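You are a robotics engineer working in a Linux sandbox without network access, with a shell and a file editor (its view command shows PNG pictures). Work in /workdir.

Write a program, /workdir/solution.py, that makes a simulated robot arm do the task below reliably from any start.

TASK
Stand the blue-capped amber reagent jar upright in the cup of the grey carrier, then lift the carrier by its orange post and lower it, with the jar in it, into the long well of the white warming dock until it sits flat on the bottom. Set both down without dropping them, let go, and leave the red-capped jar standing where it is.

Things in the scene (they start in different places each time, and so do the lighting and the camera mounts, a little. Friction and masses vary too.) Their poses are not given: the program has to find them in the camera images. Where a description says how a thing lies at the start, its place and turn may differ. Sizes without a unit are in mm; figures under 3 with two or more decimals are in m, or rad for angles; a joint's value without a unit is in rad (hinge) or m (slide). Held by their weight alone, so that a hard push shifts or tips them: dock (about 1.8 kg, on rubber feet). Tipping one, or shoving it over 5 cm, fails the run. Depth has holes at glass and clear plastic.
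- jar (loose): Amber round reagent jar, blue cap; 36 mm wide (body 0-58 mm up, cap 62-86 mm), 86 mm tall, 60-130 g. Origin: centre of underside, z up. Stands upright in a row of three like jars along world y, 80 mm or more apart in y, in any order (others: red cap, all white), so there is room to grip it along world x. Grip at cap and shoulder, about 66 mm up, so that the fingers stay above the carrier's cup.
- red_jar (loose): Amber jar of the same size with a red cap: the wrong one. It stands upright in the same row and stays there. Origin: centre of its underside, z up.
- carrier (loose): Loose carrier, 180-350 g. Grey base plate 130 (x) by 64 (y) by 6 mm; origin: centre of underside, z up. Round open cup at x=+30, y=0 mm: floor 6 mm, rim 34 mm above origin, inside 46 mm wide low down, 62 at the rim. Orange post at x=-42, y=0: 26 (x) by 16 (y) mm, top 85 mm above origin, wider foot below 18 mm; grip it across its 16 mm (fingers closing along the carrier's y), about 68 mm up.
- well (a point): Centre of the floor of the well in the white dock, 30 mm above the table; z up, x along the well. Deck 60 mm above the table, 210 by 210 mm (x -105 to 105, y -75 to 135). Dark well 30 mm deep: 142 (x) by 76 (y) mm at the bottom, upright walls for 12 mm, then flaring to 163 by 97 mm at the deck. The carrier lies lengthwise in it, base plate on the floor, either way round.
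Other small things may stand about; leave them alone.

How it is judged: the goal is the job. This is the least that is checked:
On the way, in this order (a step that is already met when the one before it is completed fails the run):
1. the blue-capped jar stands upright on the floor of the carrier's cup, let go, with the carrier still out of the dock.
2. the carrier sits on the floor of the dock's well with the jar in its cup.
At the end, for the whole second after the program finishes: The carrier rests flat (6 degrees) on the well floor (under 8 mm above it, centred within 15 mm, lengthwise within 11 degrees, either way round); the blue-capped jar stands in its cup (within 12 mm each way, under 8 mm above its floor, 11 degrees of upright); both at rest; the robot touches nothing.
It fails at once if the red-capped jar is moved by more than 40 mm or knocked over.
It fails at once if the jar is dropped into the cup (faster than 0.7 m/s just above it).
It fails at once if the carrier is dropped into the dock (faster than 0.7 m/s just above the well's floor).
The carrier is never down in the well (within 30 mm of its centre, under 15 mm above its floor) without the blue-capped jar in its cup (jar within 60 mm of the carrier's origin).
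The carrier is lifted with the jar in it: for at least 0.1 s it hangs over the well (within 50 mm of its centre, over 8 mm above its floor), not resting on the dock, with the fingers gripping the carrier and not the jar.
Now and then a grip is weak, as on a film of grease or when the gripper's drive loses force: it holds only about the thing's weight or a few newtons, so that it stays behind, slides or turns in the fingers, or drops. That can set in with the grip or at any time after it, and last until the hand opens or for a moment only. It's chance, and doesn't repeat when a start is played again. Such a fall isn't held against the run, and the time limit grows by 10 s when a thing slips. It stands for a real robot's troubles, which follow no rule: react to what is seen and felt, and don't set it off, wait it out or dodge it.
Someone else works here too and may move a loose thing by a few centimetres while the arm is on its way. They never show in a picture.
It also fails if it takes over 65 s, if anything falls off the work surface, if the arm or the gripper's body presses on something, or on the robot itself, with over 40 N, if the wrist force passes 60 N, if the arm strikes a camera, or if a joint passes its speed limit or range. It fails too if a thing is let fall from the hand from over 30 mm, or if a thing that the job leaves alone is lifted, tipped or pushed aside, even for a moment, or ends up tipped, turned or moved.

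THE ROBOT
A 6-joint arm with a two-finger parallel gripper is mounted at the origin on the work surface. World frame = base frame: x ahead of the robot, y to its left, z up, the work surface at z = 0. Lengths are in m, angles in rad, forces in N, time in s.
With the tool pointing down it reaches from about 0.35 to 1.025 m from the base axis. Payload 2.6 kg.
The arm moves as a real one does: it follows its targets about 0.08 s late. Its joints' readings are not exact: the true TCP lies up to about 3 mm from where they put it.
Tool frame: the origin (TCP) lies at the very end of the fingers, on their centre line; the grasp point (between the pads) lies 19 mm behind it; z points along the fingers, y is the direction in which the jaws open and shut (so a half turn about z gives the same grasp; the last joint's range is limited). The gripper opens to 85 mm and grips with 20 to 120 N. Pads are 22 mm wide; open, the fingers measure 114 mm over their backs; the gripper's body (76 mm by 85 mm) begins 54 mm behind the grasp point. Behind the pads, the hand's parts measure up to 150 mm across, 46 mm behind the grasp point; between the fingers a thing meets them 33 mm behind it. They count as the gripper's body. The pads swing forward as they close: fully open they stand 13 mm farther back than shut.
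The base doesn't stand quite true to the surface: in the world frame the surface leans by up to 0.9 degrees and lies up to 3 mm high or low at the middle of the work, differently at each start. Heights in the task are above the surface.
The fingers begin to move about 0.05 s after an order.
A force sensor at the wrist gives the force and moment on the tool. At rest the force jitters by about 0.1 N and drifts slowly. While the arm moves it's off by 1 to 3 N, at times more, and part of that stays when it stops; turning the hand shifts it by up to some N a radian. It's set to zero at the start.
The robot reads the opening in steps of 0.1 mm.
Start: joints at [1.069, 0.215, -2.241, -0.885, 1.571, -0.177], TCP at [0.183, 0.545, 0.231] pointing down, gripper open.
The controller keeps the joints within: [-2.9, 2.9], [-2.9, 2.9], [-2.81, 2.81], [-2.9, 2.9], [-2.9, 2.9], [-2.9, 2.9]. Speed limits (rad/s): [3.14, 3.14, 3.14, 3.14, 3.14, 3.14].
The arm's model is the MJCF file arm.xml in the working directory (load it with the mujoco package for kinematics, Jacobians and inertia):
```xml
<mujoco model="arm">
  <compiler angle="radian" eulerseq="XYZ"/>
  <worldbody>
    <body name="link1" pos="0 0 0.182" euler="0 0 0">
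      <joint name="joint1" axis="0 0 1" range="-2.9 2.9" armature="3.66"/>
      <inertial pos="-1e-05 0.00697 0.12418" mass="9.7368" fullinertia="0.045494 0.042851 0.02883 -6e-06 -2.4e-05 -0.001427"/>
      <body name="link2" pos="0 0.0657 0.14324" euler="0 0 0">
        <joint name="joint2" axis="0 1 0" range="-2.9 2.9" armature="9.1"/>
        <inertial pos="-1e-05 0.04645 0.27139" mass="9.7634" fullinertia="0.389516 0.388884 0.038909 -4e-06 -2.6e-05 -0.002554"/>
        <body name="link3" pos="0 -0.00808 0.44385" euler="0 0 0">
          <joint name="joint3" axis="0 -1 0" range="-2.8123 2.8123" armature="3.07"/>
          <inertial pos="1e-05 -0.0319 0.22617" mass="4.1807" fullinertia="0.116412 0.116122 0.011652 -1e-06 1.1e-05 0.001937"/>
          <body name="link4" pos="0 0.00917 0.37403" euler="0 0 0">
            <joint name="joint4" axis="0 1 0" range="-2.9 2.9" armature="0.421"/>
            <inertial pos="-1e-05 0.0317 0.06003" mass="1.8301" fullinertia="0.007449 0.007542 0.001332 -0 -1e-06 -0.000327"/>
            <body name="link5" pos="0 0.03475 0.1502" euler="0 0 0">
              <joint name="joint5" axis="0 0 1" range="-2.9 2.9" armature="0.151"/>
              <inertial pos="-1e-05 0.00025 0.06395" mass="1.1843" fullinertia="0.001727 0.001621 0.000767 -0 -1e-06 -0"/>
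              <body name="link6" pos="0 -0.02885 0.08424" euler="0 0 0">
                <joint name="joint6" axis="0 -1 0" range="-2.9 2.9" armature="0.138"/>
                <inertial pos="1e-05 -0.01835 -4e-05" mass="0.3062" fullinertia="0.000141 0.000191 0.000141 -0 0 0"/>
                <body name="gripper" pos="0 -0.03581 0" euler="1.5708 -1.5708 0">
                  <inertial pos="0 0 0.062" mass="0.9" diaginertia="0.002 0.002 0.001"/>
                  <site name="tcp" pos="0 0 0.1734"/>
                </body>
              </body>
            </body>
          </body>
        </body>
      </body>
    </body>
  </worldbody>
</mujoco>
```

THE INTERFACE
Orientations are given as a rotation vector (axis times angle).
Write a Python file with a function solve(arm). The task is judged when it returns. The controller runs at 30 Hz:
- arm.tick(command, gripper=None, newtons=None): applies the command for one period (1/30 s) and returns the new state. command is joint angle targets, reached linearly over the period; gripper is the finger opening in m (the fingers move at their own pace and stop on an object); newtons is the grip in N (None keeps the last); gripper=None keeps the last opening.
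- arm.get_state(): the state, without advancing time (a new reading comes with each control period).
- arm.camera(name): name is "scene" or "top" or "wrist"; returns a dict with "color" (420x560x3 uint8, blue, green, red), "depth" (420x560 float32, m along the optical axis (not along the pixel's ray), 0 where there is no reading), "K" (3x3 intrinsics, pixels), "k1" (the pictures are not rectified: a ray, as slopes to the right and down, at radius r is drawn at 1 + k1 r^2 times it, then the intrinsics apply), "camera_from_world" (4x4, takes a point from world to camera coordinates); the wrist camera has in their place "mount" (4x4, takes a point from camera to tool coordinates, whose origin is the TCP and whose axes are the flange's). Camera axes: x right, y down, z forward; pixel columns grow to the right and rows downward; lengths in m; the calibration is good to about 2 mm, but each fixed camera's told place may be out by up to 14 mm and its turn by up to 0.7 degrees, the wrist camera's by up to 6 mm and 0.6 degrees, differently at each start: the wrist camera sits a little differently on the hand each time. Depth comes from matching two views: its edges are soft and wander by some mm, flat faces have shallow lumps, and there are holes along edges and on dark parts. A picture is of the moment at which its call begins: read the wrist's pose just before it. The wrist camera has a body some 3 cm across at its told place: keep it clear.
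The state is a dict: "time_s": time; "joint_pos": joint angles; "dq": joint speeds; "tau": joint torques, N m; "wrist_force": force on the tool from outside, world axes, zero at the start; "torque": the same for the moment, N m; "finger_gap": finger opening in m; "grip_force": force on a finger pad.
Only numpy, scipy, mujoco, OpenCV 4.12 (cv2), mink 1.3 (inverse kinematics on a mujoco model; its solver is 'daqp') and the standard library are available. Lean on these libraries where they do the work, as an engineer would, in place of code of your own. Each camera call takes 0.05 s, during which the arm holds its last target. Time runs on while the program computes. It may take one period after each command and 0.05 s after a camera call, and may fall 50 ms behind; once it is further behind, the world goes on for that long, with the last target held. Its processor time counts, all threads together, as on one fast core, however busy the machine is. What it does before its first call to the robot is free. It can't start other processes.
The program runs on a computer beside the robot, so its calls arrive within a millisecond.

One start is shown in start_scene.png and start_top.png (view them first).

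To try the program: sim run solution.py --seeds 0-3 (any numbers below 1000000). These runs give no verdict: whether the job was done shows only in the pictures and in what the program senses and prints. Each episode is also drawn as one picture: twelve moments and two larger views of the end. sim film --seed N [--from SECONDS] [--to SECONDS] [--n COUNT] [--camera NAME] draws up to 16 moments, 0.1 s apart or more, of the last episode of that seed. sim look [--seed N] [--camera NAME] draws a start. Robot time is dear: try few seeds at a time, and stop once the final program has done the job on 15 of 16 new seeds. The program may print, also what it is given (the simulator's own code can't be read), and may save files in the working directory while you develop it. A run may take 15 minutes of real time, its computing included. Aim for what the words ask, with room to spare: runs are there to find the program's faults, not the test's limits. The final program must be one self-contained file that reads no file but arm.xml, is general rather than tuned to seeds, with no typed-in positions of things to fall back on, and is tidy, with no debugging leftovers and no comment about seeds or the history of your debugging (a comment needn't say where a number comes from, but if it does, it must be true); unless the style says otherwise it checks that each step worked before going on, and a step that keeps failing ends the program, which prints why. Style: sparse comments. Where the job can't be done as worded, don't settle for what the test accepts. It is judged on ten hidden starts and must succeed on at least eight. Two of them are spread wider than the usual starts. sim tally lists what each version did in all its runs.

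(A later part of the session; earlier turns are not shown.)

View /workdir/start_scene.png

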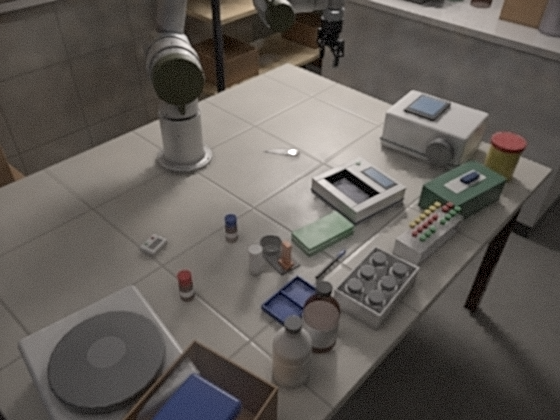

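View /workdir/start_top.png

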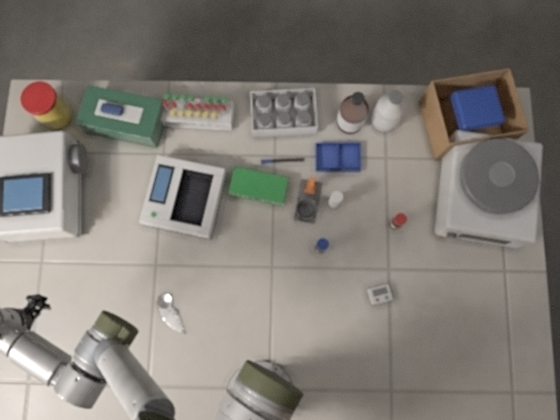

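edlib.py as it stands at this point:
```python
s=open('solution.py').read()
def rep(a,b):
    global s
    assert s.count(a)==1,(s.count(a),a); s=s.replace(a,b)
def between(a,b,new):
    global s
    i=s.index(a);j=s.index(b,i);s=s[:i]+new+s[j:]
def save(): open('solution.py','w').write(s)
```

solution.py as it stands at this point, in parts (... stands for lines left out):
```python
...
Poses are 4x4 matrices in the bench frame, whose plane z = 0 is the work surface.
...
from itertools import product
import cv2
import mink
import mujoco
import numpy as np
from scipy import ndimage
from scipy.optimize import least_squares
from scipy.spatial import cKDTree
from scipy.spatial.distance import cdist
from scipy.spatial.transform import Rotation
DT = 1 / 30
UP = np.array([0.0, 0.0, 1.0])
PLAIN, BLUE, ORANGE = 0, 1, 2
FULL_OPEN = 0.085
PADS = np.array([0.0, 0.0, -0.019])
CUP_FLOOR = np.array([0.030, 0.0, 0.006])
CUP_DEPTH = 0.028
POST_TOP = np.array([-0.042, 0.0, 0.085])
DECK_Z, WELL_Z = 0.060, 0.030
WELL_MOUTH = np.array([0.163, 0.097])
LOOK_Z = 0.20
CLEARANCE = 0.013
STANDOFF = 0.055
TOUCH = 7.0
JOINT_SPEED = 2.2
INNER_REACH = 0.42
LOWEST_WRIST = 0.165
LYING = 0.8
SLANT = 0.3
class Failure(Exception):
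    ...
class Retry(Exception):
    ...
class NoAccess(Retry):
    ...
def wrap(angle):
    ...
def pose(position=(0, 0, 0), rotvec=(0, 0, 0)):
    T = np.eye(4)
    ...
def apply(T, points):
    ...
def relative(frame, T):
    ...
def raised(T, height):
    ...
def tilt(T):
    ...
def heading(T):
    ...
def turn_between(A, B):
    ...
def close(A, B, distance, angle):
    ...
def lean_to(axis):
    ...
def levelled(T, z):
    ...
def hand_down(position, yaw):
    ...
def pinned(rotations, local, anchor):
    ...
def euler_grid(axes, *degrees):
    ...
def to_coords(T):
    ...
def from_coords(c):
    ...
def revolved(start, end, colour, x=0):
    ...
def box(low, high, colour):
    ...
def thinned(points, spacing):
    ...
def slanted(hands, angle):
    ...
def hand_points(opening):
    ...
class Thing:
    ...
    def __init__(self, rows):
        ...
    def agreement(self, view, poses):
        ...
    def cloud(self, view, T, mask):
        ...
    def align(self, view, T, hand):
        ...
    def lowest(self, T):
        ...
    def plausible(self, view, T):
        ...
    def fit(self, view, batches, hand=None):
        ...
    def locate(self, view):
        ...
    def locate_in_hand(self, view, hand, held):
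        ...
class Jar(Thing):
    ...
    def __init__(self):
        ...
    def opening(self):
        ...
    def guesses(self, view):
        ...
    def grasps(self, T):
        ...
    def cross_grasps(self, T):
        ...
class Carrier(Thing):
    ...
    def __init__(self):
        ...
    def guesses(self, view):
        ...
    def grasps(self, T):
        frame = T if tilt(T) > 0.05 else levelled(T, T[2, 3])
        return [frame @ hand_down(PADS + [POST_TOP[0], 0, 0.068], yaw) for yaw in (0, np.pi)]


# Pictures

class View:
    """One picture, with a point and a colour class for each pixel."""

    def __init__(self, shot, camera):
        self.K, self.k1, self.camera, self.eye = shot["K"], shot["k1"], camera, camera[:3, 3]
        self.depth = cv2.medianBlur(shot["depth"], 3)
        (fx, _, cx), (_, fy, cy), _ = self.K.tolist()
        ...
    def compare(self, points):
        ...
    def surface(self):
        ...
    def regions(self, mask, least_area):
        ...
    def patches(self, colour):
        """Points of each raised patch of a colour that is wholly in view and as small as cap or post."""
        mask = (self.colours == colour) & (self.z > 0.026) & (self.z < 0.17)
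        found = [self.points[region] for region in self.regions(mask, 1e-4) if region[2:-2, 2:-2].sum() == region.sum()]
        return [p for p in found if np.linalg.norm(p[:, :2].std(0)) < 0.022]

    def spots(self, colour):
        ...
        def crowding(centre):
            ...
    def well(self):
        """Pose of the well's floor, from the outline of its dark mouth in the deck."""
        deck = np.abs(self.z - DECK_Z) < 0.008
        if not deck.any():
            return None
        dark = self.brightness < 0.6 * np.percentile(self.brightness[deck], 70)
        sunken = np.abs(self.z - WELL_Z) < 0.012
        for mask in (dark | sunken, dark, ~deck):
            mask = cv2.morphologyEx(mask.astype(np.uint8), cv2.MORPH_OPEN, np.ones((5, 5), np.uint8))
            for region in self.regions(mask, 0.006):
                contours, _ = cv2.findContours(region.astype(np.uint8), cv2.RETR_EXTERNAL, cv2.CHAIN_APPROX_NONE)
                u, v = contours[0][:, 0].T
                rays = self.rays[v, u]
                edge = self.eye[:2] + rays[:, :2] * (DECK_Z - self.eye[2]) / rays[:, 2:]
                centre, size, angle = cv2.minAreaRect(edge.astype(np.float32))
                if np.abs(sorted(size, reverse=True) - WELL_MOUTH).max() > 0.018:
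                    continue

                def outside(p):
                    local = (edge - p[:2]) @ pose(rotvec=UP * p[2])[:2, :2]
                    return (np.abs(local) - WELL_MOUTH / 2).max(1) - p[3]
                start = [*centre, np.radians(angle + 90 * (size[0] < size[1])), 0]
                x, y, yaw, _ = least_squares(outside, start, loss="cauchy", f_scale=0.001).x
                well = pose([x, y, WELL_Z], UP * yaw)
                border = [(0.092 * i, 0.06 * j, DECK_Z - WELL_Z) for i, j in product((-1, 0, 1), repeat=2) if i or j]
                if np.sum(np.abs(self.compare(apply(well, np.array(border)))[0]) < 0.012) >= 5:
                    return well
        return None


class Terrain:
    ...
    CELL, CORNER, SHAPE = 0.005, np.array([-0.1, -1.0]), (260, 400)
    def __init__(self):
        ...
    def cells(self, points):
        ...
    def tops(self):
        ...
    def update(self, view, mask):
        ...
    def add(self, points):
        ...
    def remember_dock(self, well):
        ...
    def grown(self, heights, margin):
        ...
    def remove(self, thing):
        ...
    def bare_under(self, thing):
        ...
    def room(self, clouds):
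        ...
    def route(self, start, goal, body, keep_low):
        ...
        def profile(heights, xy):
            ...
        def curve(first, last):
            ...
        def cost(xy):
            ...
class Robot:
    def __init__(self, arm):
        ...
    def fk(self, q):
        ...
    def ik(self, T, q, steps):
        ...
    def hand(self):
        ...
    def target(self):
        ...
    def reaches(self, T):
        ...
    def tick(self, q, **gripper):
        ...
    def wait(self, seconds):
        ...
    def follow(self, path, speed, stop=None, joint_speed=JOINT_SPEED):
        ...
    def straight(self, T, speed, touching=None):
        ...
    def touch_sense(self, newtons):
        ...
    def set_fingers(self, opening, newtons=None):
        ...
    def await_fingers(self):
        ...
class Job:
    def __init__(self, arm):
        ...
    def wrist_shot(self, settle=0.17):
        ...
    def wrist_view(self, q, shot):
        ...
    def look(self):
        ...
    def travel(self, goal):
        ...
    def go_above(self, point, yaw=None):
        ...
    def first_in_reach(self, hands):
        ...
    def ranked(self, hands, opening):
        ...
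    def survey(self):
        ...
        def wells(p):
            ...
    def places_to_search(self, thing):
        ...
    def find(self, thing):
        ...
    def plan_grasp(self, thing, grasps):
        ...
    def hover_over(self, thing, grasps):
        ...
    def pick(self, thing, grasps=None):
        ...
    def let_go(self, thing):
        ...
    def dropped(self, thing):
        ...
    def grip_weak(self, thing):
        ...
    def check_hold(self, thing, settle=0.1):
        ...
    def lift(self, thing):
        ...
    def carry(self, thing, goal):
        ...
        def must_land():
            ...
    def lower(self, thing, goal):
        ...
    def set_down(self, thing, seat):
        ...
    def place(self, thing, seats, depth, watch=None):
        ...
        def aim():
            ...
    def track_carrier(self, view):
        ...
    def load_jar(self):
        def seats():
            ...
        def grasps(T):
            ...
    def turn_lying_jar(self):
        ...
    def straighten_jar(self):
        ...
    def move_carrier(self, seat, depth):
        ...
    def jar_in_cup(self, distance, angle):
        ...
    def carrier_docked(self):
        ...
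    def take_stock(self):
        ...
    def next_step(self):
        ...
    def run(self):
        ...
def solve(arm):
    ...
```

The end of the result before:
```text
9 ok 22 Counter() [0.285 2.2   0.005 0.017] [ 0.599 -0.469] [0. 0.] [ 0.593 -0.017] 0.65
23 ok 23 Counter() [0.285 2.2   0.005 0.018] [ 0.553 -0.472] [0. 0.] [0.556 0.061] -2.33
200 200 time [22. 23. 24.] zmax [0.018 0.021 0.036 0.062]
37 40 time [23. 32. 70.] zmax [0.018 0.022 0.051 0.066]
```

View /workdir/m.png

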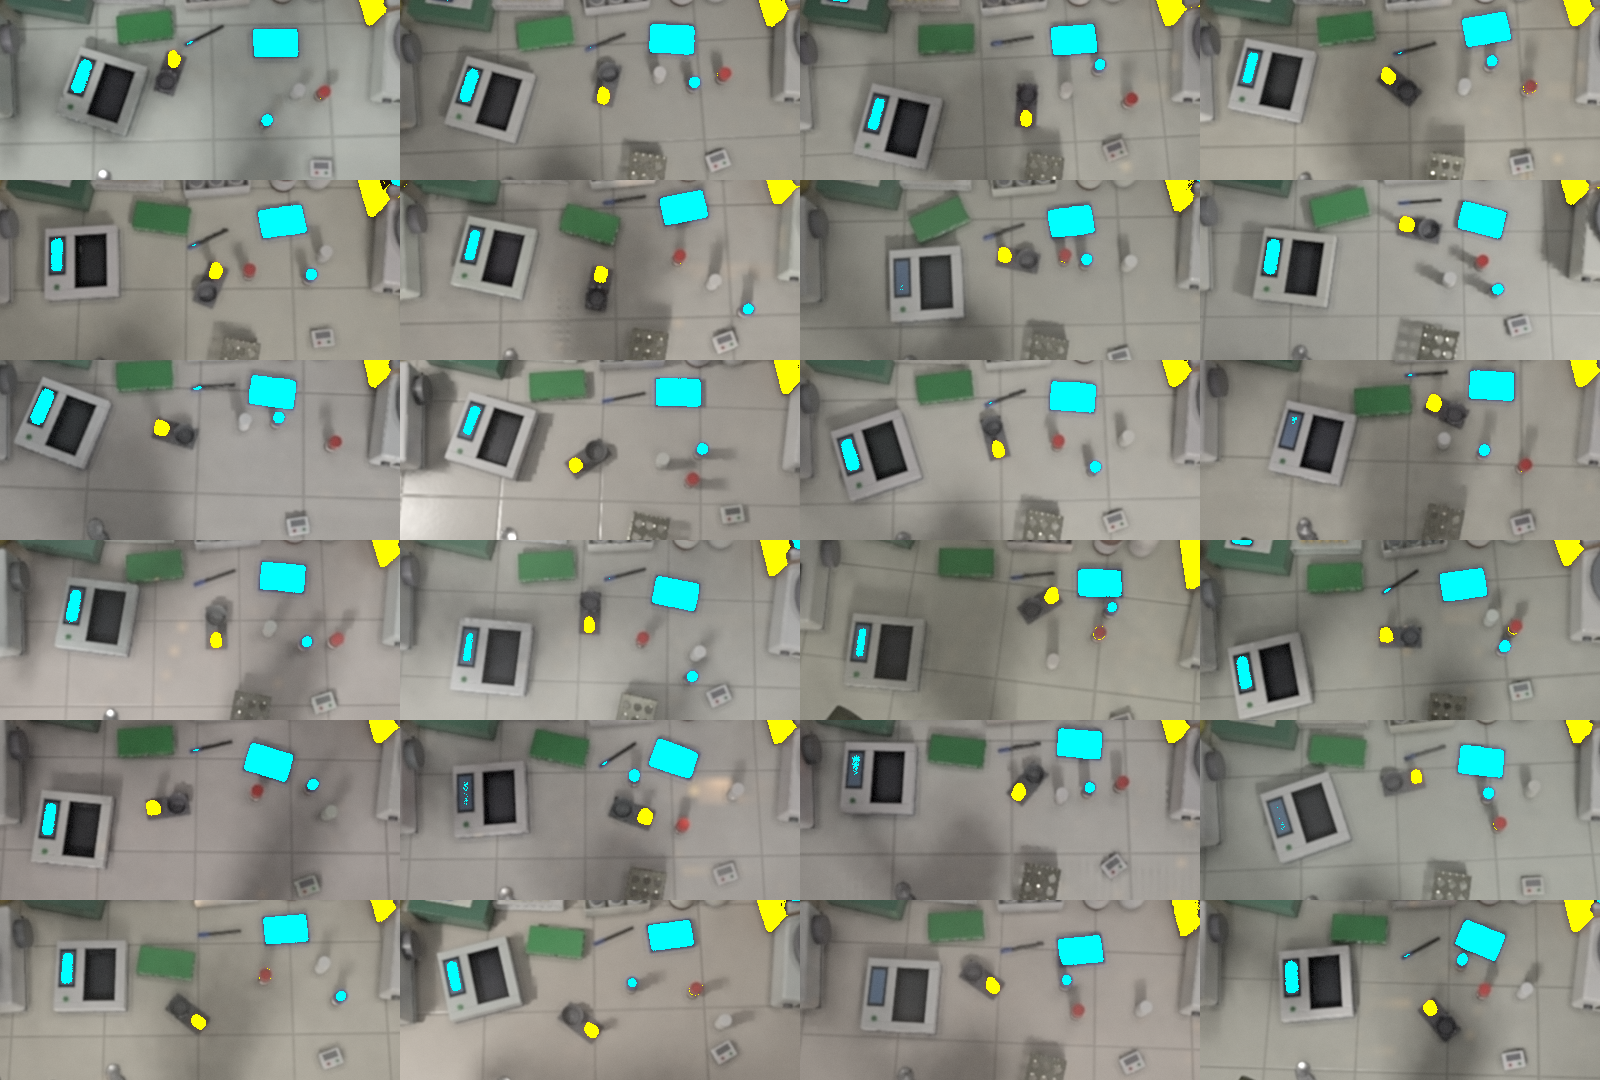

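```bash
cd /workdir; cat > ed10.py <<'E'
from edlib import *
rep("""        mask = (self.colours == colour) & (self.z > 0.026)""","""        mask = opened(self.colours == colour, 3) & (self.z > 0.026)""")
rep("""            mask = cv2.morphologyEx(mask.astype(np.uint8), cv2.MORPH_OPEN, np.ones((5, 5), np.uint8))
            for region in self.regions(mask, 0.006):""","""            for region in self.regions(opened(mask, 5), 0.006):""")
rep("class View:","""def opened(mask, size):
    return cv2.morphologyEx(mask.astype(np.uint8), cv2.MORPH_OPEN, np.ones((size, size), np.uint8)) > 0


class View:""")
save()
E
python ed10.py; cat solution.py harness.py > dev.py; for s in 200 208 211 214; do sim run dev.py --seeds $s | grep -v "held\|drawn\|printed"; done
```

```text
seed 200: ran (24.53 s, 0.43 s of it while the program computed)
  peaks (forces smoothed over 0.04 s; joint_speed as a share of its limit): {'wrist_N': 12.19, 'joint_speed': 0.7}
      3.9 fix [-2.2  0.1  0. ] [ 0.  -0.  -0.3] bench [ 0.1  0.  -7.6] [-0.  -0.7  0. ] well [501.5 264.1  30. ] [161.8   0.    0. ]
      5.0 fit carr [569.4  96.    0.3] [161.8  -0.    0.1] [201.  19.]
      6.6 fit blue [ 411.7 -186.5    0.7] [ 1.2 -0.5  0.2] [54.  0.]
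      7.5 fit blue [ 410.9 -186.8    1.6] [3.  0.  0.5] [63.  1.]
      8.4 fit blue [ 410.8 -186.7    1.9] [ 3.8 -0.   0.8] [93.  1.]
      9.3 fit blue [ 412.8 -187.9   15. ] [ 3.  -0.2  0.7] [89.  1.]
     11.3 fit blue [506.8  32.5  13.6] [23.2  0.   0.4] [89.  2.]
     12.3 fit blue [540.4 105.4  47.3] [30.  0. -0.] [89.  2.]
     12.3 fit carr [569.6  95.8   0.8] [161.7  -0.    0. ] [139.   7.]
     14.7 let go [543.2 105.5   6.9] [30.  -0.3 -0.2]
     15.5 fit carr [570.1  95.9   0.2] [161.7  -0.1   0.1] [111.  18.]
     15.5 fit blue [544.3 104.6   6. ] [31.5  0.1 -0.3] [53.  1.]
     16.6 fit carr [569.   96.5   0.6] [161.1   0.1  -0.2] [91.  7.]
     17.5 fit carr [569.   96.1   0.9] [161.9   0.   -0.1] [88.  7.]
     18.3 fit carr [571.9  96.2  15.8] [161.1   0.6  -0.3] [79. 11.]
     20.2 fit carr [500.8 263.8  73.7] [161.9   0.1   0. ] [76. 15.]
     22.4 let go [502.5 264.5  30.6] [161.9   0.2  -0.1]
     23.2 fit carr [503.3 264.7  30.1] [163.1  -0.2   0.3] [104.  16.]
     23.2 fit blue [476.8 273.8  35.9] [-0.7  0.2  0.1] [46.  8.]
    Done: the jar stands in the carrier and the carrier sits in the dock.
    END car/well [-1.5 -1.2  0.1] [ 1.3 -0.2  0.3] jar/car [27.9 -1.   5.7] [-163.8   -0.1    0.3]
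    /workdir/data/run_19311057.pkl
1 run
seed 208: ran (25.49 s, 0.54 s of it while the program computed)
  peaks (forces smoothed over 0.04 s; joint_speed as a share of its limit): {'wrist_N': 10.51, 'joint_speed': 0.7}
      3.8 fix [-3.  -4.6  0. ] [-0.  -0.1  0.2] bench [ 0.  -0.1  5.8] [0.  0.3 0.5] well [542.5 371.1  30. ] [161.1   0.    0. ]
      5.1 fit carr [539.9  72.9   0.4] [-105.3   -0.1    0.3] [184.  17.]
      6.7 fit blue [ 585.3 -228.9    1.5] [ 1.  -1.3  0. ] [52.  2.]
      7.6 fit blue [ 583.8 -228.7    2.1] [1.  0.4 0.7] [63.  3.]
      8.5 fit blue [ 584.2 -228.9    2.3] [ 2.3 -0.2  0.7] [94.  1.]
      9.3 fit blue [ 585.6 -230.3   17.4] [1.  0.1 0.5] [91.  0.]
     11.4 fit blue [492.1 -28.8  17.4] [11.8 -0.1  0. ] [91.  1.]
     12.5 fit blue [531.2  43.8  46.7] [15.   0.1 -0.1] [90.  1.]
     12.5 fit carr [540.4  72.9   1.5] [-105.     0.1   -0. ] [94. 15.]
     14.8 let go [534.4  43.5   7.7] [15.  -0.3 -0.2]
     15.6 fit carr [540.1  73.3   0.6] [-104.8    0.1    0.1] [102.  15.]
     15.6 fit blue [536.1  43.6   6.4] [16.1 -0.4  0. ] [53.  1.]
     16.5 fit carr [540.1  72.9   1.1] [-105.4    0.1    0. ] [106.   8.]
     17.4 fit carr [539.7  72.7   1.5] [-104.9   -0.    -0. ] [113.  13.]
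     18.2 fit carr [541.6  73.2  15. ] [-105.3    0.2    0.2] [115.  11.]
     19.4 fit carr [545.2 185.   15.8] [-70.    0.    0.2] [113.  12.]
     21.2 fit carr [541.7 370.3  72.8] [-19.    0.1  -0.1] [113.  12.]
     23.5 let go [544.2 372.   30.9] [-18.9  -0.2   0.2]
     24.1 fit carr [544.1 372.7  30.1] [-18.4   0.1   0. ] [108.  15.]
     24.1 fit blue [574.3 364.8  36.1] [-18.1  -0.3   0.6] [52.  1.]
    Done: the jar stands in the carrier and the carrier sits in the dock.
    END car/well [-1.  -2.1  0.1] [-179.5    0.1    0. ] jar/car [31.2  2.   6.1] [ 0.3 -0.5  0.6]
    /workdir/data/run_19339172.pkl
1 run
seed 211: ran (24.17 s, 0.44 s of it while the program computed)
  peaks (forces smoothed over 0.04 s; joint_speed as a share of its limit): {'wrist_N': 7.51, 'joint_speed': 0.7}; upsets: ['jar was moved 22 mm at 6.3 s']
      3.9 fix [-3.1 -1.   0. ] [0.  0.1 0.1] bench [ 0. -0.  1.] [0.  0.3 0.6] well [494.7 245.1  30. ] [168.6   0.    0. ]
      5.5 fit carr [ 619.3 -114.7    1. ] [-114.7   -0.1    0.1] [186.  10.]
      6.7 fit blue [ 508.  -216.2    1.2] [2.3 0.1 0.5] [54.  0.]
      7.6 fit blue [ 508.6 -216.1    1.8] [ 2.6 -0.1  0.7] [62.  1.]
      8.5 fit blue [ 508.3 -215.8    2. ] [2.2 0.2 1.1] [92.  1.]
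      9.3 fit blue [ 511.2 -217.2   16.8] [ 2.6 -0.4  1. ] [86.  3.]
     10.2 fit blue [ 538.  -193.1   15.2] [ 1.9 -0.   0.7] [87.  3.]
     11.3 fit blue [ 605.8 -142.1   47.1] [-0.   0.1 -0.1] [90.  1.]
     11.3 fit carr [ 620.2 -115.4    1.7] [-114.7    0.1   -0.1] [86.  8.]
     13.6 let go [ 609.2 -143.1    7.8] [-0.  -0.2 -0.1]
     14.4 fit carr [ 619.8 -115.     0.9] [-114.8    0.1    0.1] [95. 16.]
     14.4 fit blue [ 611.3 -144.1    7. ] [0.8 0.5 0.2] [48.  6.]
     15.3 fit carr [ 619.5 -115.1    1.2] [-115.     0.1    0. ] [104.   9.]
     16.2 fit carr [ 619.3 -115.4    1.4] [-114.9   -0.     0. ] [113.  12.]
     17.0 fit carr [ 621.6 -115.6   17.1] [-115.     0.2    0.3] [115.  11.]
     20.0 fit carr [495.1 245.1  74.9] [-11.5  -0.    0. ] [112.  13.]
     22.2 let go [495.6 245.3  30.8] [-11.4  -0.2   0.1]
     22.8 fit carr [495.6 245.9  30.1] [-10.8   0.    0. ] [113.  10.]
     22.8 fit blue [527.5 242.3  36.1] [-10.9  -0.4   0. ] [52.  1.]
    Done: the jar stands in the carrier and the carrier sits in the dock.
    END car/well [-0.7 -1.   0.1] [-179.4    0.     0. ] jar/car [32.1  2.5  6. ] [-0.  -0.5 -0. ]
    /workdir/data/run_19369847.pkl
1 run
seed 214: ran (26.53 s, 0.55 s of it while the program computed)
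  peaks (forces smoothed over 0.04 s; joint_speed as a share of its limit): {'wrist_N': 8.99, 'joint_speed': 0.7}; upsets: ['jar was moved 24 mm at 6.1 s']
      3.6 fix [-2.7 -3.   0. ] [0.  0.3 0.4] bench [ 0.   0.  -3.3] [-0.  -0.4  0.7] well [396.2 326.8  30. ] [ 2.  0. -0.]
      5.5 fit carr [604.  -77.2   1.2] [128.8  -0.   -0.2] [202.  21.]
      6.7 fit blue [ 618.  -304.9    1.5] [ 0.7 -0.1  0.3] [53.  1.]
      7.6 fit blue [ 618.9 -304.8    1.7] [0.8 0.2 0.5] [55.  8.]
      8.5 fit blue [ 618.9 -304.7    1.8] [0.2 0.2 0.6] [92.  4.]
      9.4 fit blue [ 621.2 -305.4   17.3] [ 0.8 -0.1  0.4] [83.  7.]
     11.3 fit blue [ 534.9 -114.1   29.1] [ 0.2 -0.   0.1] [86.  4.]
     12.3 fit blue [583.6 -53.1  46. ] [0.  0.3 0.1] [88.  4.]
     12.3 fit carr [603.7 -78.3   1.4] [128.7  -0.1  -0.2] [147.  11.]
     14.6 let go [586.8 -55.    7.3] [ 0.  -0.3 -0.1]
     15.4 fit carr [604.4 -76.3   1.1] [131.1  -0.2   0.2] [109.  22.]
     15.4 fit blue [586.7 -55.4   6.8] [2.  0.5 0. ] [53.  1.]
     16.4 fit carr [604.5 -75.9   1.4] [130.3   0.1  -0.2] [89.  7.]
     17.3 fit carr [603.9 -76.4   1.5] [129.3   0.   -0.2] [80. 14.]
     18.2 fit carr [607.1 -76.6  16.7] [130.3   0.4  -0.3] [83. 12.]
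     20.5 fit carr [472.6 175.4  33.3] [162.4   0.3  -0.1] [80. 12.]
     22.2 fit carr [395.  326.   72.3] [-178.    -0.     0.1] [80. 15.]
     24.4 let go [397.4 326.8  30.4] [-178.     0.2   -0. ]
     25.2 fit carr [398.2 326.8  30. ] [-179.2   -0.1    0. ] [104.  14.]
     25.2 fit blue [370.2 326.5  35.8] [-177.8   -0.2    0.2] [54.  0.]
    Done: the jar stands in the carrier and the carrier sits in the dock.
    END car/well [ 2. -0.  0.] [178.8  -0.1   0. ] jar/car [28.  -0.   5.7] [ 1.4 -0.1  0.2]
    /workdir/data/run_19398233.pkl
1 run
```

```bash
cd /workdir; sed -n '1,/^# Motion/p' solution.py; awk 'length>120{print FILENAME": "FNR": "length}' solution.py; for w in $(grep -oP '(?<=def )\w+|^[A-Z_]+(?= =)' solution.py | sort -u); do [ $(grep -cw $w solution.py) -lt 2 ] && echo unused $w; done; wc -l solution.py
```

```text
"""Stand the blue-capped jar in the carrier, then lower the carrier into the dock's well.

Poses are 4x4 matrices in the bench frame, whose plane z = 0 is the work surface.
"""
from itertools import product

import cv2
import mink
import mujoco
import numpy as np
from scipy import ndimage
from scipy.optimize import least_squares
from scipy.spatial import cKDTree
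from scipy.spatial.distance import cdist
from scipy.spatial.transform import Rotation

DT = 1 / 30
UP = np.array([0.0, 0.0, 1.0])
PLAIN, BLUE, ORANGE = 0, 1, 2
FULL_OPEN = 0.085
PADS = np.array([0.0, 0.0, -0.019])
CUP_FLOOR = np.array([0.030, 0.0, 0.006])
CUP_DEPTH = 0.028
POST_TOP = np.array([-0.042, 0.0, 0.085])
DECK_Z, WELL_Z = 0.060, 0.030
WELL_MOUTH = np.array([0.163, 0.097])
LOOK_Z = 0.20
CLEARANCE = 0.013
STANDOFF = 0.055
TOUCH = 7.0
JOINT_SPEED = 2.2
INNER_REACH = 0.42
LOWEST_WRIST = 0.165
LYING = 0.8
SLANT = 0.3


class Failure(Exception):
    """The job can't go on."""


class Retry(Exception):
    """A step didn't work and may be tried again."""


class NoAccess(Retry):
    """The hand can't get to a place."""


# Geometry

def wrap(angle):
    return (angle + np.pi) % (2 * np.pi) - np.pi


def pose(position=(0, 0, 0), rotvec=(0, 0, 0)):
    T = np.eye(4)
    T[:3, :3] = Rotation.from_rotvec(rotvec).as_matrix()
    T[:3, 3] = position
    return T


def apply(T, points):
    return points @ T[:3, :3].T + T[:3, 3]


def relative(frame, T):
    return np.linalg.solve(frame, T)


def raised(T, height):
    return pose(UP * height) @ T


def tilt(T):
    return np.arccos(np.clip(T[2, 2], -1, 1))


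def heading(T):
    return np.arctan2(T[1, 0], T[0, 0])


def turn_between(A, B):
    return Rotation.from_matrix(relative(A, B)[:3, :3]).magnitude()


def close(A, B, distance, angle):
    return np.linalg.norm(A[:3, 3] - B[:3, 3]) < distance and turn_between(A, B) < angle


def lean_to(axis):
    """Rotation vector of the shortest turn from straight up to axis."""
    return Rotation.align_vectors([axis], [UP])[0].as_rotvec()


def levelled(T, z):
    return pose([T[0, 3], T[1, 3], z], -lean_to(T[:3, 2])) @ pose(-T[:3, 3]) @ T


def hand_down(position, yaw):
    return pose(position, UP * yaw) @ pose(rotvec=[np.pi, 0, 0])


def pinned(rotations, local, anchor):
    """Poses with the given rotations that all put the point local at anchor."""
    poses = np.tile(np.eye(4), (len(rotations), 1, 1))
    poses[:, :3, :3] = rotations
    poses[:, :3, 3] = anchor - (rotations @ local[..., None])[..., 0]
    return poses


def euler_grid(axes, *degrees):
    return Rotation.from_euler(axes, list(product(*degrees)), degrees=True).as_matrix()


def to_coords(T):
    """Hand pose as position, yaw and lean; the yaw wraps where the last joint's range ends."""
    lean = lean_to(-T[:3, 2])
    base = np.arctan2(T[1, 3], T[0, 3]) - np.arctan2(0.1, np.hypot(*T[:2, 3]))
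    return np.r_[T[:3, 3], base + wrap(heading(pose(rotvec=-lean) @ T) - base), lean[:2]]


def from_coords(c):
    return pose(c[:3], [c[4], c[5], 0]) @ hand_down([0, 0, 0], c[3])


# Shapes, as rows of surface point (mm), normal and colour

def revolved(start, end, colour, x=0):
    start, end = np.array(start, float), np.array(end, float)
    length = np.linalg.norm(end - start)
    nz, nr = (end - start) / length * [1, -1]
    return [(x + r * np.cos(a), r * np.sin(a), z, nr * np.cos(a), nr * np.sin(a), nz, colour)
            for r, z in np.linspace(start, end, int(length / 2) + 2)
            for a in np.linspace(0, 2 * np.pi, int(np.pi * r) + 1, endpoint=False)]


def box(low, high, colour):
    rows = []
    for axis, sign in [(0, -1), (0, 1), (1, -1), (1, 1), (2, 1)]:
        spans = [np.arange(a + 1, b, 2) for a, b in zip(low, high)]
        spans[axis] = [high[axis] if sign > 0 else low[axis]]
        rows += [(*p, *(sign * np.eye(3)[axis]), colour) for p in product(*spans)]
    return rows


def thinned(points, spacing):
    return np.unique(np.round(points / spacing), axis=0, return_index=True)[1]


def slanted(hands, angle):
    """The same grasps, swung about the line between the pads."""
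    return [T @ pose(PADS, [0, a, 0]) @ pose(-PADS) for T in hands for a in (angle, -angle)]


def hand_points(opening):
    """Outline of fingers, linkage, body, camera and wrist in the tool frame."""
    y = opening * 500
    return np.array([*product([-11, 11], [-y - 14, -y, y, y + 14], [-2, -22, -42]),
                     *product([-19, 0, 19], [-y - 33, -y - 16, y + 16, y + 33], [-58]),
                     *product([-38, -19, 19, 38], [-42, -21, 0, 21, 42], [-73]),
                     *product([65, 85, 105], [-43, -23, -3], [-122, -160]),
                     *product([-50, 0, 50], [-45, 0, 45], [-170, -220, -270])]) / 1000


class Thing:
    """A loose thing: its shape and its last known pose."""

    def __init__(self, rows):
        rows = np.array(rows)
        self.points, self.normals, self.colours = rows[:, :3] / 1000, rows[:, 3:6], rows[:, 6]
        self.tree, self.coloured_tree = cKDTree(self.points), cKDTree(self.points[self.colours != PLAIN])
        self.probes = np.random.default_rng(0).choice(len(rows), 600, replace=False)
        self.outline = self.points[thinned(self.points, 0.014)]
        self.pose = None

    def agreement(self, view, poses):
        """Per pose, how many surface probes the picture bears out and how many it refutes."""
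        R = poses[:, :3, :3].transpose(0, 2, 1)
        points = self.points[self.probes] @ R + poses[:, None, :3, 3]
        sight = view.eye - points
        facing = (self.normals[self.probes] @ R * sight).sum(-1) > 0.35 * np.linalg.norm(sight, axis=-1)
        behind, colour = view.compare(points)
        seen = facing & (behind > -0.008)
        match = np.clip(1.5 - np.abs(behind) / 0.004, 0, 1) * (colour == self.colours[self.probes])
        hits = np.where(seen, match, 0).sum(1)
        return hits, seen.sum(1) - hits

    def cloud(self, view, T, mask):
        points = view.points[view.firm & mask]
        points = points[np.abs(points - apply(T, UP * 0.04)).max(1) < 0.09]
        return points[::len(points) // 8000 + 1]

    def align(self, view, T, hand):
        """Point-to-plane ICP. Between the pads of a hand, a thing can only slide and swing."""
        cloud = self.cloud(view, T, view.z > 0.003)
        frame, free = (T, np.ones(6)) if hand is None else (hand, np.array([1, 0, 1, 0, 1, 0]))
        for reach in (0.008, 0.007, 0.006, 0.005, 0.004, 0.003, 0.003, 0.003):
            local = apply(np.linalg.inv(T), cloud)
            distance, index = self.tree.query(local, distance_upper_bound=reach)
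            local, index = local[distance < reach], index[distance < reach]
            normals = self.normals[index]
            facing = (normals * (apply(np.linalg.inv(T), view.eye) - local)).sum(1) > 0
            error = (normals * (local - self.points[index])).sum(1)
            in_frame = relative(frame, T)
            normals = normals @ in_frame[:3, :3].T
            J = np.c_[normals, np.cross(apply(in_frame, local), normals) / 0.04] * free
            weighted = J.T * facing / (1 + (3 * error / reach) ** 2)
            step = np.linalg.solve(weighted @ J + 0.5 * np.eye(6), weighted @ error)
            T = frame @ pose(step[:3], step[3:] / 0.04) @ in_frame
        return T

    def lowest(self, T):
        return apply(T, self.points)[:, 2].min()

    def plausible(self, view, T):
        """It rests no higher than the deck, and its colour ends where its shape does."""
        coloured = self.cloud(view, T, (view.colours == self.colour) & (view.z > 0.008))
        distance, _ = self.coloured_tree.query(apply(np.linalg.inv(T), coloured))
        stray = np.sum((distance > 0.004) & (distance < 0.015))
        return -0.008 < self.lowest(T) < DECK_Z + 0.012 and stray < 0.15 * np.sum(distance < 0.004)

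    def fit(self, view, batches, hand=None):
        """Set the pose from batches of guesses, likeliest first; False if none fits the picture."""
        best, best_score = None, 15
        for guesses in batches:
            hits, misses = self.agreement(view, guesses)
            fits = np.array([self.align(view, T, hand) for T in guesses[np.argsort(misses - 2 * hits)[:2]]])
            hits, misses = self.agreement(view, fits)
            score = hits - 2 * misses
            i = score.argmax()
            if score[i] > best_score and (hand is not None or self.plausible(view, fits[i])):
                best, best_score = fits[i], score[i]
                if hits[i] > 5 * misses[i]:
                    break
        if best is not None:
            self.pose = best
        return best is not None

    def locate(self, view):
        return self.fit(view, self.guesses(view))

    def locate_in_hand(self, view, hand, held):
        swings = euler_grid("y", range(-60, 61, 4))
        slips = np.concatenate([pinned(swings, PADS, PADS + UP * slide) for slide in np.arange(-0.008, 0.036, 0.004)])
        batches = [hand @ slips @ held]
        return self.fit(view, batches, hand) or self.fit(view, batches)


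class Jar(Thing):
    name, colour, width, force = "blue-capped jar", BLUE, 0.035, 60

    def __init__(self):
        super().__init__(revolved((18, 58), (18, 0), PLAIN) + revolved((16.5, 86), (16.5, 62), BLUE)
                         + revolved((0, 86), (16, 86), BLUE))
        self.leanings = euler_grid("ZY", range(0, 360, 10), range(10, 111, 10))

    @property
    def opening(self):
        return 0.052 if tilt(self.pose) > LYING else 0.068

    def guesses(self, view):
        if self.pose is not None:
            yield self.pose[None]
        cap = self.colours == BLUE
        centres = [patch.mean(0) for patch in view.patches(BLUE)]
        for rotations, centre in product([np.eye(3)[None], self.leanings], centres):
            exposure = np.maximum((view.eye - centre) @ rotations @ self.normals[cap].T, 1e-9)
            poses = pinned(rotations, exposure @ self.points[cap] / exposure.sum(1, keepdims=True), centre)
            if poses[:, 2, 3].max() > -0.012:
                yield poses[poses[:, 2, 3] > -0.012]

    def grasps(self, T):
        """Along the jar's axis if it stands, slanting down from the cap's side if it lies."""
        axis = T[:3, 2]
        if tilt(T) > LYING:
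            frame = pose(apply(T, UP * 0.062) + 0.006 * UP, lean_to(axis) / 2)
            yaws = np.arctan2(axis[1], axis[0]) + np.array([0, np.pi])
        else:
            frame = pose(apply(T, UP * 0.066), lean_to(axis if tilt(T) > 0.1 else UP))
            yaws = np.radians(range(0, 360, 15))
        return [frame @ hand_down(PADS, yaw) for yaw in yaws]

    def cross_grasps(self, T):
        """Straight down across a lying jar."""
        return [hand_down(apply(T, UP * along) + PADS + 0.006 * UP, np.arctan2(T[1, 2], T[0, 2]) + turn)
                for along, turn in product((0.04, 0.02, 0.066), (0, np.pi))]


class Carrier(Thing):
    name, colour, width, opening, force = "carrier", ORANGE, 0.016, 0.044, 110

    def __init__(self):
        super().__init__(box((-65, -32, 0), (65, 32, 6), PLAIN) + box((-60, -15, 6), (-24, 15, 18), ORANGE)
                         + box((-55, -8, 18), (-29, 8, 85), ORANGE) + revolved((22.5, 6), (30, 33), PLAIN, x=30)
                         + revolved((30, 33.5), (32, 33.5), PLAIN, x=30))
        self.turns = euler_grid("Z", range(0, 360, 4))
        self.leanings = euler_grid("ZYX", range(0, 360, 10), range(-30, 41, 10), range(-24, 25, 12))

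    def guesses(self, view):
        if self.pose is not None:
            yield self.pose[None]
        tops = [p[p[:, 2] > np.percentile(p[:, 2], 97) - 0.008].mean(0) for p in view.patches(ORANGE)]
        for top in tops:
            yield pinned(self.turns, POST_TOP, top)
        if self.pose is not None:
            shifts = np.arange(-0.048, 0.049, 0.006)
            turns = self.pose[:3, :3] @ euler_grid("Z", range(-24, 25, 12))
            yield np.concatenate([pinned(turns, CUP_FLOOR, apply(self.pose, CUP_FLOOR + [x, y, 0]))
                                  for x, y in product(shifts, shifts)])
        for top in tops[:2]:
            yield pinned(self.leanings, POST_TOP, top)

    def grasps(self, T):
        frame = T if tilt(T) > 0.05 else levelled(T, T[2, 3])
        return [frame @ hand_down(PADS + [POST_TOP[0], 0, 0.068], yaw) for yaw in (0, np.pi)]


# Pictures

def opened(mask, size):
    return cv2.morphologyEx(mask.astype(np.uint8), cv2.MORPH_OPEN, np.ones((size, size), np.uint8)) > 0


class View:
    """One picture, with a point and a colour class for each pixel."""

    def __init__(self, shot, camera):
        self.K, self.k1, self.camera, self.eye = shot["K"], shot["k1"], camera, camera[:3, 3]
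        self.depth = cv2.medianBlur(shot["depth"], 3)
        (fx, _, cx), (_, fy, cy), _ = self.K.tolist()
        v, u = np.indices(self.depth.shape, dtype=np.float32)
        x, y, stretch = (u - cx) / fx, (v - cy) / fy, 1
        bend = float(self.k1) * (x * x + y * y)
        for _ in range(4):
            stretch = 1 + bend / stretch ** 2
        self.rays = cv2.transform(np.dstack([x / stretch, y / stretch, np.ones_like(x)]), camera[:3, :3])
        self.points = self.rays * self.depth[..., None] + self.eye.astype(np.float32)
        self.z = np.where(self.depth > 0, self.points[..., 2], np.nan)
        jump = cv2.morphologyEx(self.depth, cv2.MORPH_GRADIENT, np.ones((3, 3), np.uint8))
        self.firm = (self.depth > 0) & (jump < 0.001 + 6 * self.depth / fx)
        hue, saturation, self.brightness = cv2.split(cv2.cvtColor(shot["color"], cv2.COLOR_BGR2HSV))
        vivid = (saturation > 70) & (self.brightness > 40)
        self.colours = np.select([vivid & (hue > 102) & (hue < 128), vivid & (hue > 5) & (hue < 20)], [BLUE, ORANGE])

    def compare(self, points):
        """How far behind each point the pictured surface lies (nan if unseen), and its colour."""
        local = apply(np.linalg.inv(self.camera), points)
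        slope = local[..., :2] / np.maximum(local[..., 2:], 1e-3)
        r2 = np.minimum((slope ** 2).sum(-1, keepdims=True), 2)
        pixel = np.rint(slope * (1 + self.k1 * r2) * np.diag(self.K)[:2] + self.K[:2, 2]).astype(int)
        u = np.clip(pixel[..., 0], 0, self.depth.shape[1] - 1)
        v = np.clip(pixel[..., 1], 0, self.depth.shape[0] - 1)
        depth = self.depth[v, u]
        seen = (u == pixel[..., 0]) & (v == pixel[..., 1]) & (depth > 0)
        return np.where(seen, depth - local[..., 2], np.nan), self.colours[v, u]

    def surface(self):
        """Pose of the work surface."""
        p = self.points[::5, ::5][np.abs(self.z[::5, ::5]) < 0.05]
        A = np.c_[p[:, :2], np.ones(len(p))]
        plane = np.array([0, 0, np.percentile(p[:, 2], 40)])
        for band in (0.02, 0.012, 0.007, 0.004, 0.003):
            on = np.abs(p[:, 2] - A @ plane) < band
            plane = np.linalg.lstsq(A[on], p[on, 2], rcond=None)[0]
        return pose(UP * plane[2], lean_to([-plane[0], -plane[1], 1]))

    def regions(self, mask, least_area):
        pixel_area = (self.eye[2] / self.K[0, 0]) ** 2
        _, labels, stats, _ = cv2.connectedComponentsWithStats(mask.astype(np.uint8))
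        return [labels == i for i in np.argsort(-stats[:, 4]) if i and stats[i, 4] * pixel_area > least_area]

    def patches(self, colour):
        """Points of each raised patch of a colour that is wholly in view and as small as cap or post."""
        mask = opened(self.colours == colour, 3) & (self.z > 0.026) & (self.z < 0.17)
        found = [self.points[region] for region in self.regions(mask, 1e-4) if region[2:-2, 2:-2].sum() == region.sum()]
        return [p for p in found if np.linalg.norm(p[:, :2].std(0)) < 0.022]

    def spots(self, colour):
        """Centres of the patches of a colour, those that stand freest first."""
        def crowding(centre):
            distance = np.linalg.norm(self.points[..., :2] - centre[:2], axis=-1)
            ring = self.z[(distance > 0.03) & (distance < 0.06)]
            return np.sum(np.abs(ring) > 0.04) / (ring.size + 1) - min(centre[2], 0.06) * 5
        return sorted((np.median(p, 0) for p in self.patches(colour)), key=crowding)

    def well(self):
        """Pose of the well's floor, from the outline of its dark mouth in the deck."""
        deck = np.abs(self.z - DECK_Z) < 0.008
        if not deck.any():
            return None
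        dark = self.brightness < 0.6 * np.percentile(self.brightness[deck], 70)
        sunken = np.abs(self.z - WELL_Z) < 0.012
        for mask in (dark | sunken, dark, ~deck):
            for region in self.regions(opened(mask, 5), 0.006):
                contours, _ = cv2.findContours(region.astype(np.uint8), cv2.RETR_EXTERNAL, cv2.CHAIN_APPROX_NONE)
                u, v = contours[0][:, 0].T
                rays = self.rays[v, u]
                edge = self.eye[:2] + rays[:, :2] * (DECK_Z - self.eye[2]) / rays[:, 2:]
                centre, size, angle = cv2.minAreaRect(edge.astype(np.float32))
                if np.abs(sorted(size, reverse=True) - WELL_MOUTH).max() > 0.018:
                    continue

                def outside(p):
                    local = (edge - p[:2]) @ pose(rotvec=UP * p[2])[:2, :2]
                    return (np.abs(local) - WELL_MOUTH / 2).max(1) - p[3]
                start = [*centre, np.radians(angle + 90 * (size[0] < size[1])), 0]
                x, y, yaw, _ = least_squares(outside, start, loss="cauchy", f_scale=0.001).x
                well = pose([x, y, WELL_Z], UP * yaw)
                border = [(0.092 * i, 0.06 * j, DECK_Z - WELL_Z) for i, j in product((-1, 0, 1), repeat=2) if i or j]
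                if np.sum(np.abs(self.compare(apply(well, np.array(border)))[0]) < 0.012) >= 5:
                    return well
        return None


class Terrain:
    """Height map of all that stands on the bench."""
    CELL, CORNER, SHAPE = 0.005, np.array([-0.1, -1.0]), (260, 400)

    def __init__(self):
        self.heights = np.zeros(self.SHAPE, np.float32)
        self.dock = np.zeros((0, 3))

    def cells(self, points):
        index = np.clip(np.rint((points[..., :2] - self.CORNER) / self.CELL).astype(int), 0, np.array(self.SHAPE) - 1)
        return index[..., 0], index[..., 1]

    def tops(self):
        standing = self.heights > 0
        return np.c_[np.argwhere(standing) * self.CELL + self.CORNER, self.heights[standing]]

    def update(self, view, mask):
        tops = self.tops()
        self.heights[self.cells(tops[view.compare(tops - UP * 0.004)[0] > 0.007])] = 0
        self.add(view.points[mask & (view.z > 0.006) & (view.z < 0.25)])

    def add(self, points):
        np.maximum.at(self.heights, self.cells(points), points[:, 2])

    def remember_dock(self, well):
        tops = self.tops()
        self.dock = tops[(np.abs(apply(np.linalg.inv(well), tops)) < [0.11, 0.14, 0.04]).all(1)]

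    def grown(self, heights, margin):
        size = 2 * round(margin / self.CELL) + 1
        return cv2.dilate(heights, cv2.getStructuringElement(cv2.MORPH_ELLIPSE, (size, size)))

    def remove(self, thing):
        points = apply(thing.pose, thing.points)
        footprint = np.zeros(self.SHAPE, np.uint8)
        footprint[self.cells(points)] = 1
        under = self.grown(footprint, 0.01) > 0
        self.heights[under] = np.minimum(self.heights[under], max(points[:, 2].min() - 0.004, 0))
        self.add(self.dock)

    def bare_under(self, thing):
        return self.grown(self.heights, 0.005)[self.cells(apply(thing.pose, thing.outline))].max() < 0.008

    def room(self, clouds):
        """Distance from each cloud of points to the nearest obstacle."""
        tops = self.tops()
        tops = tops[np.linalg.norm(tops[:, :2] - np.mean(clouds, (0, 1))[:2], axis=1) < 0.28]
        tops = tops[tops[:, 2] > np.min(clouds, (0, 1))[2] - 0.03]
        return np.array([np.hypot(cdist(c[:, :2], tops[:, :2]), np.maximum(c[:, 2:] - tops[:, 2], 0)).min(initial=1)
                         for c in clouds])

    def route(self, start, goal, body, keep_low):
        """Path of hand coordinates on which the body's points go round or over all obstacles."""
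        a, b = to_coords(start), to_coords(goal)
        span = b[:2] - a[:2]
        length = np.linalg.norm(span)
        s = np.linspace(0, 1, 3 + int(length / 0.007 + np.abs(b - a)[3:].max() / 0.1))[:, None]
        line = a + s * (b - a)
        offsets = np.array([body @ from_coords(c)[:3, :3].T for c in line])
        tight, wide = self.grown(self.heights, 0.02), self.grown(self.heights, 0.04)
        side = np.array([-span[1], span[0]]) / max(length, 0.1)

        def profile(heights, xy):
            need = (heights[self.cells(offsets[..., :2] + xy[:, None])] - offsets[..., 2]).max(1) + CLEARANCE
            need = ndimage.maximum_filter1d(need, 3)
            hump = np.minimum(np.maximum.accumulate(need), np.maximum.accumulate(need[::-1])[::-1])
            return np.maximum(hump, min(a[2], b[2]) if keep_low else line[:, 2])

        def curve(first, last):
            xy = line[:, :2] + 3 * s * (1 - s) * (first * (1 - s) + last * s) * side
            radius = np.linalg.norm(xy, axis=1)
            return xy * np.maximum(1, min(INNER_REACH, radius[0], radius[-1]) / radius)[:, None]

        def cost(xy):
            height = profile(tight, xy).max() + profile(wide, xy).mean()
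            return np.linalg.norm(np.diff(xy, axis=0), axis=1).sum() + 2 * height

        bends = (0, -0.08, 0.08, -0.17, 0.17) if keep_low else (0, -0.1, 0.1)
        xy = min((curve(*pair) for pair in product(bends, bends)), key=cost)
        return np.vstack([a, np.c_[xy, profile(tight, xy), line[:, 3:]], b])


# Motion
970 solution.py
```

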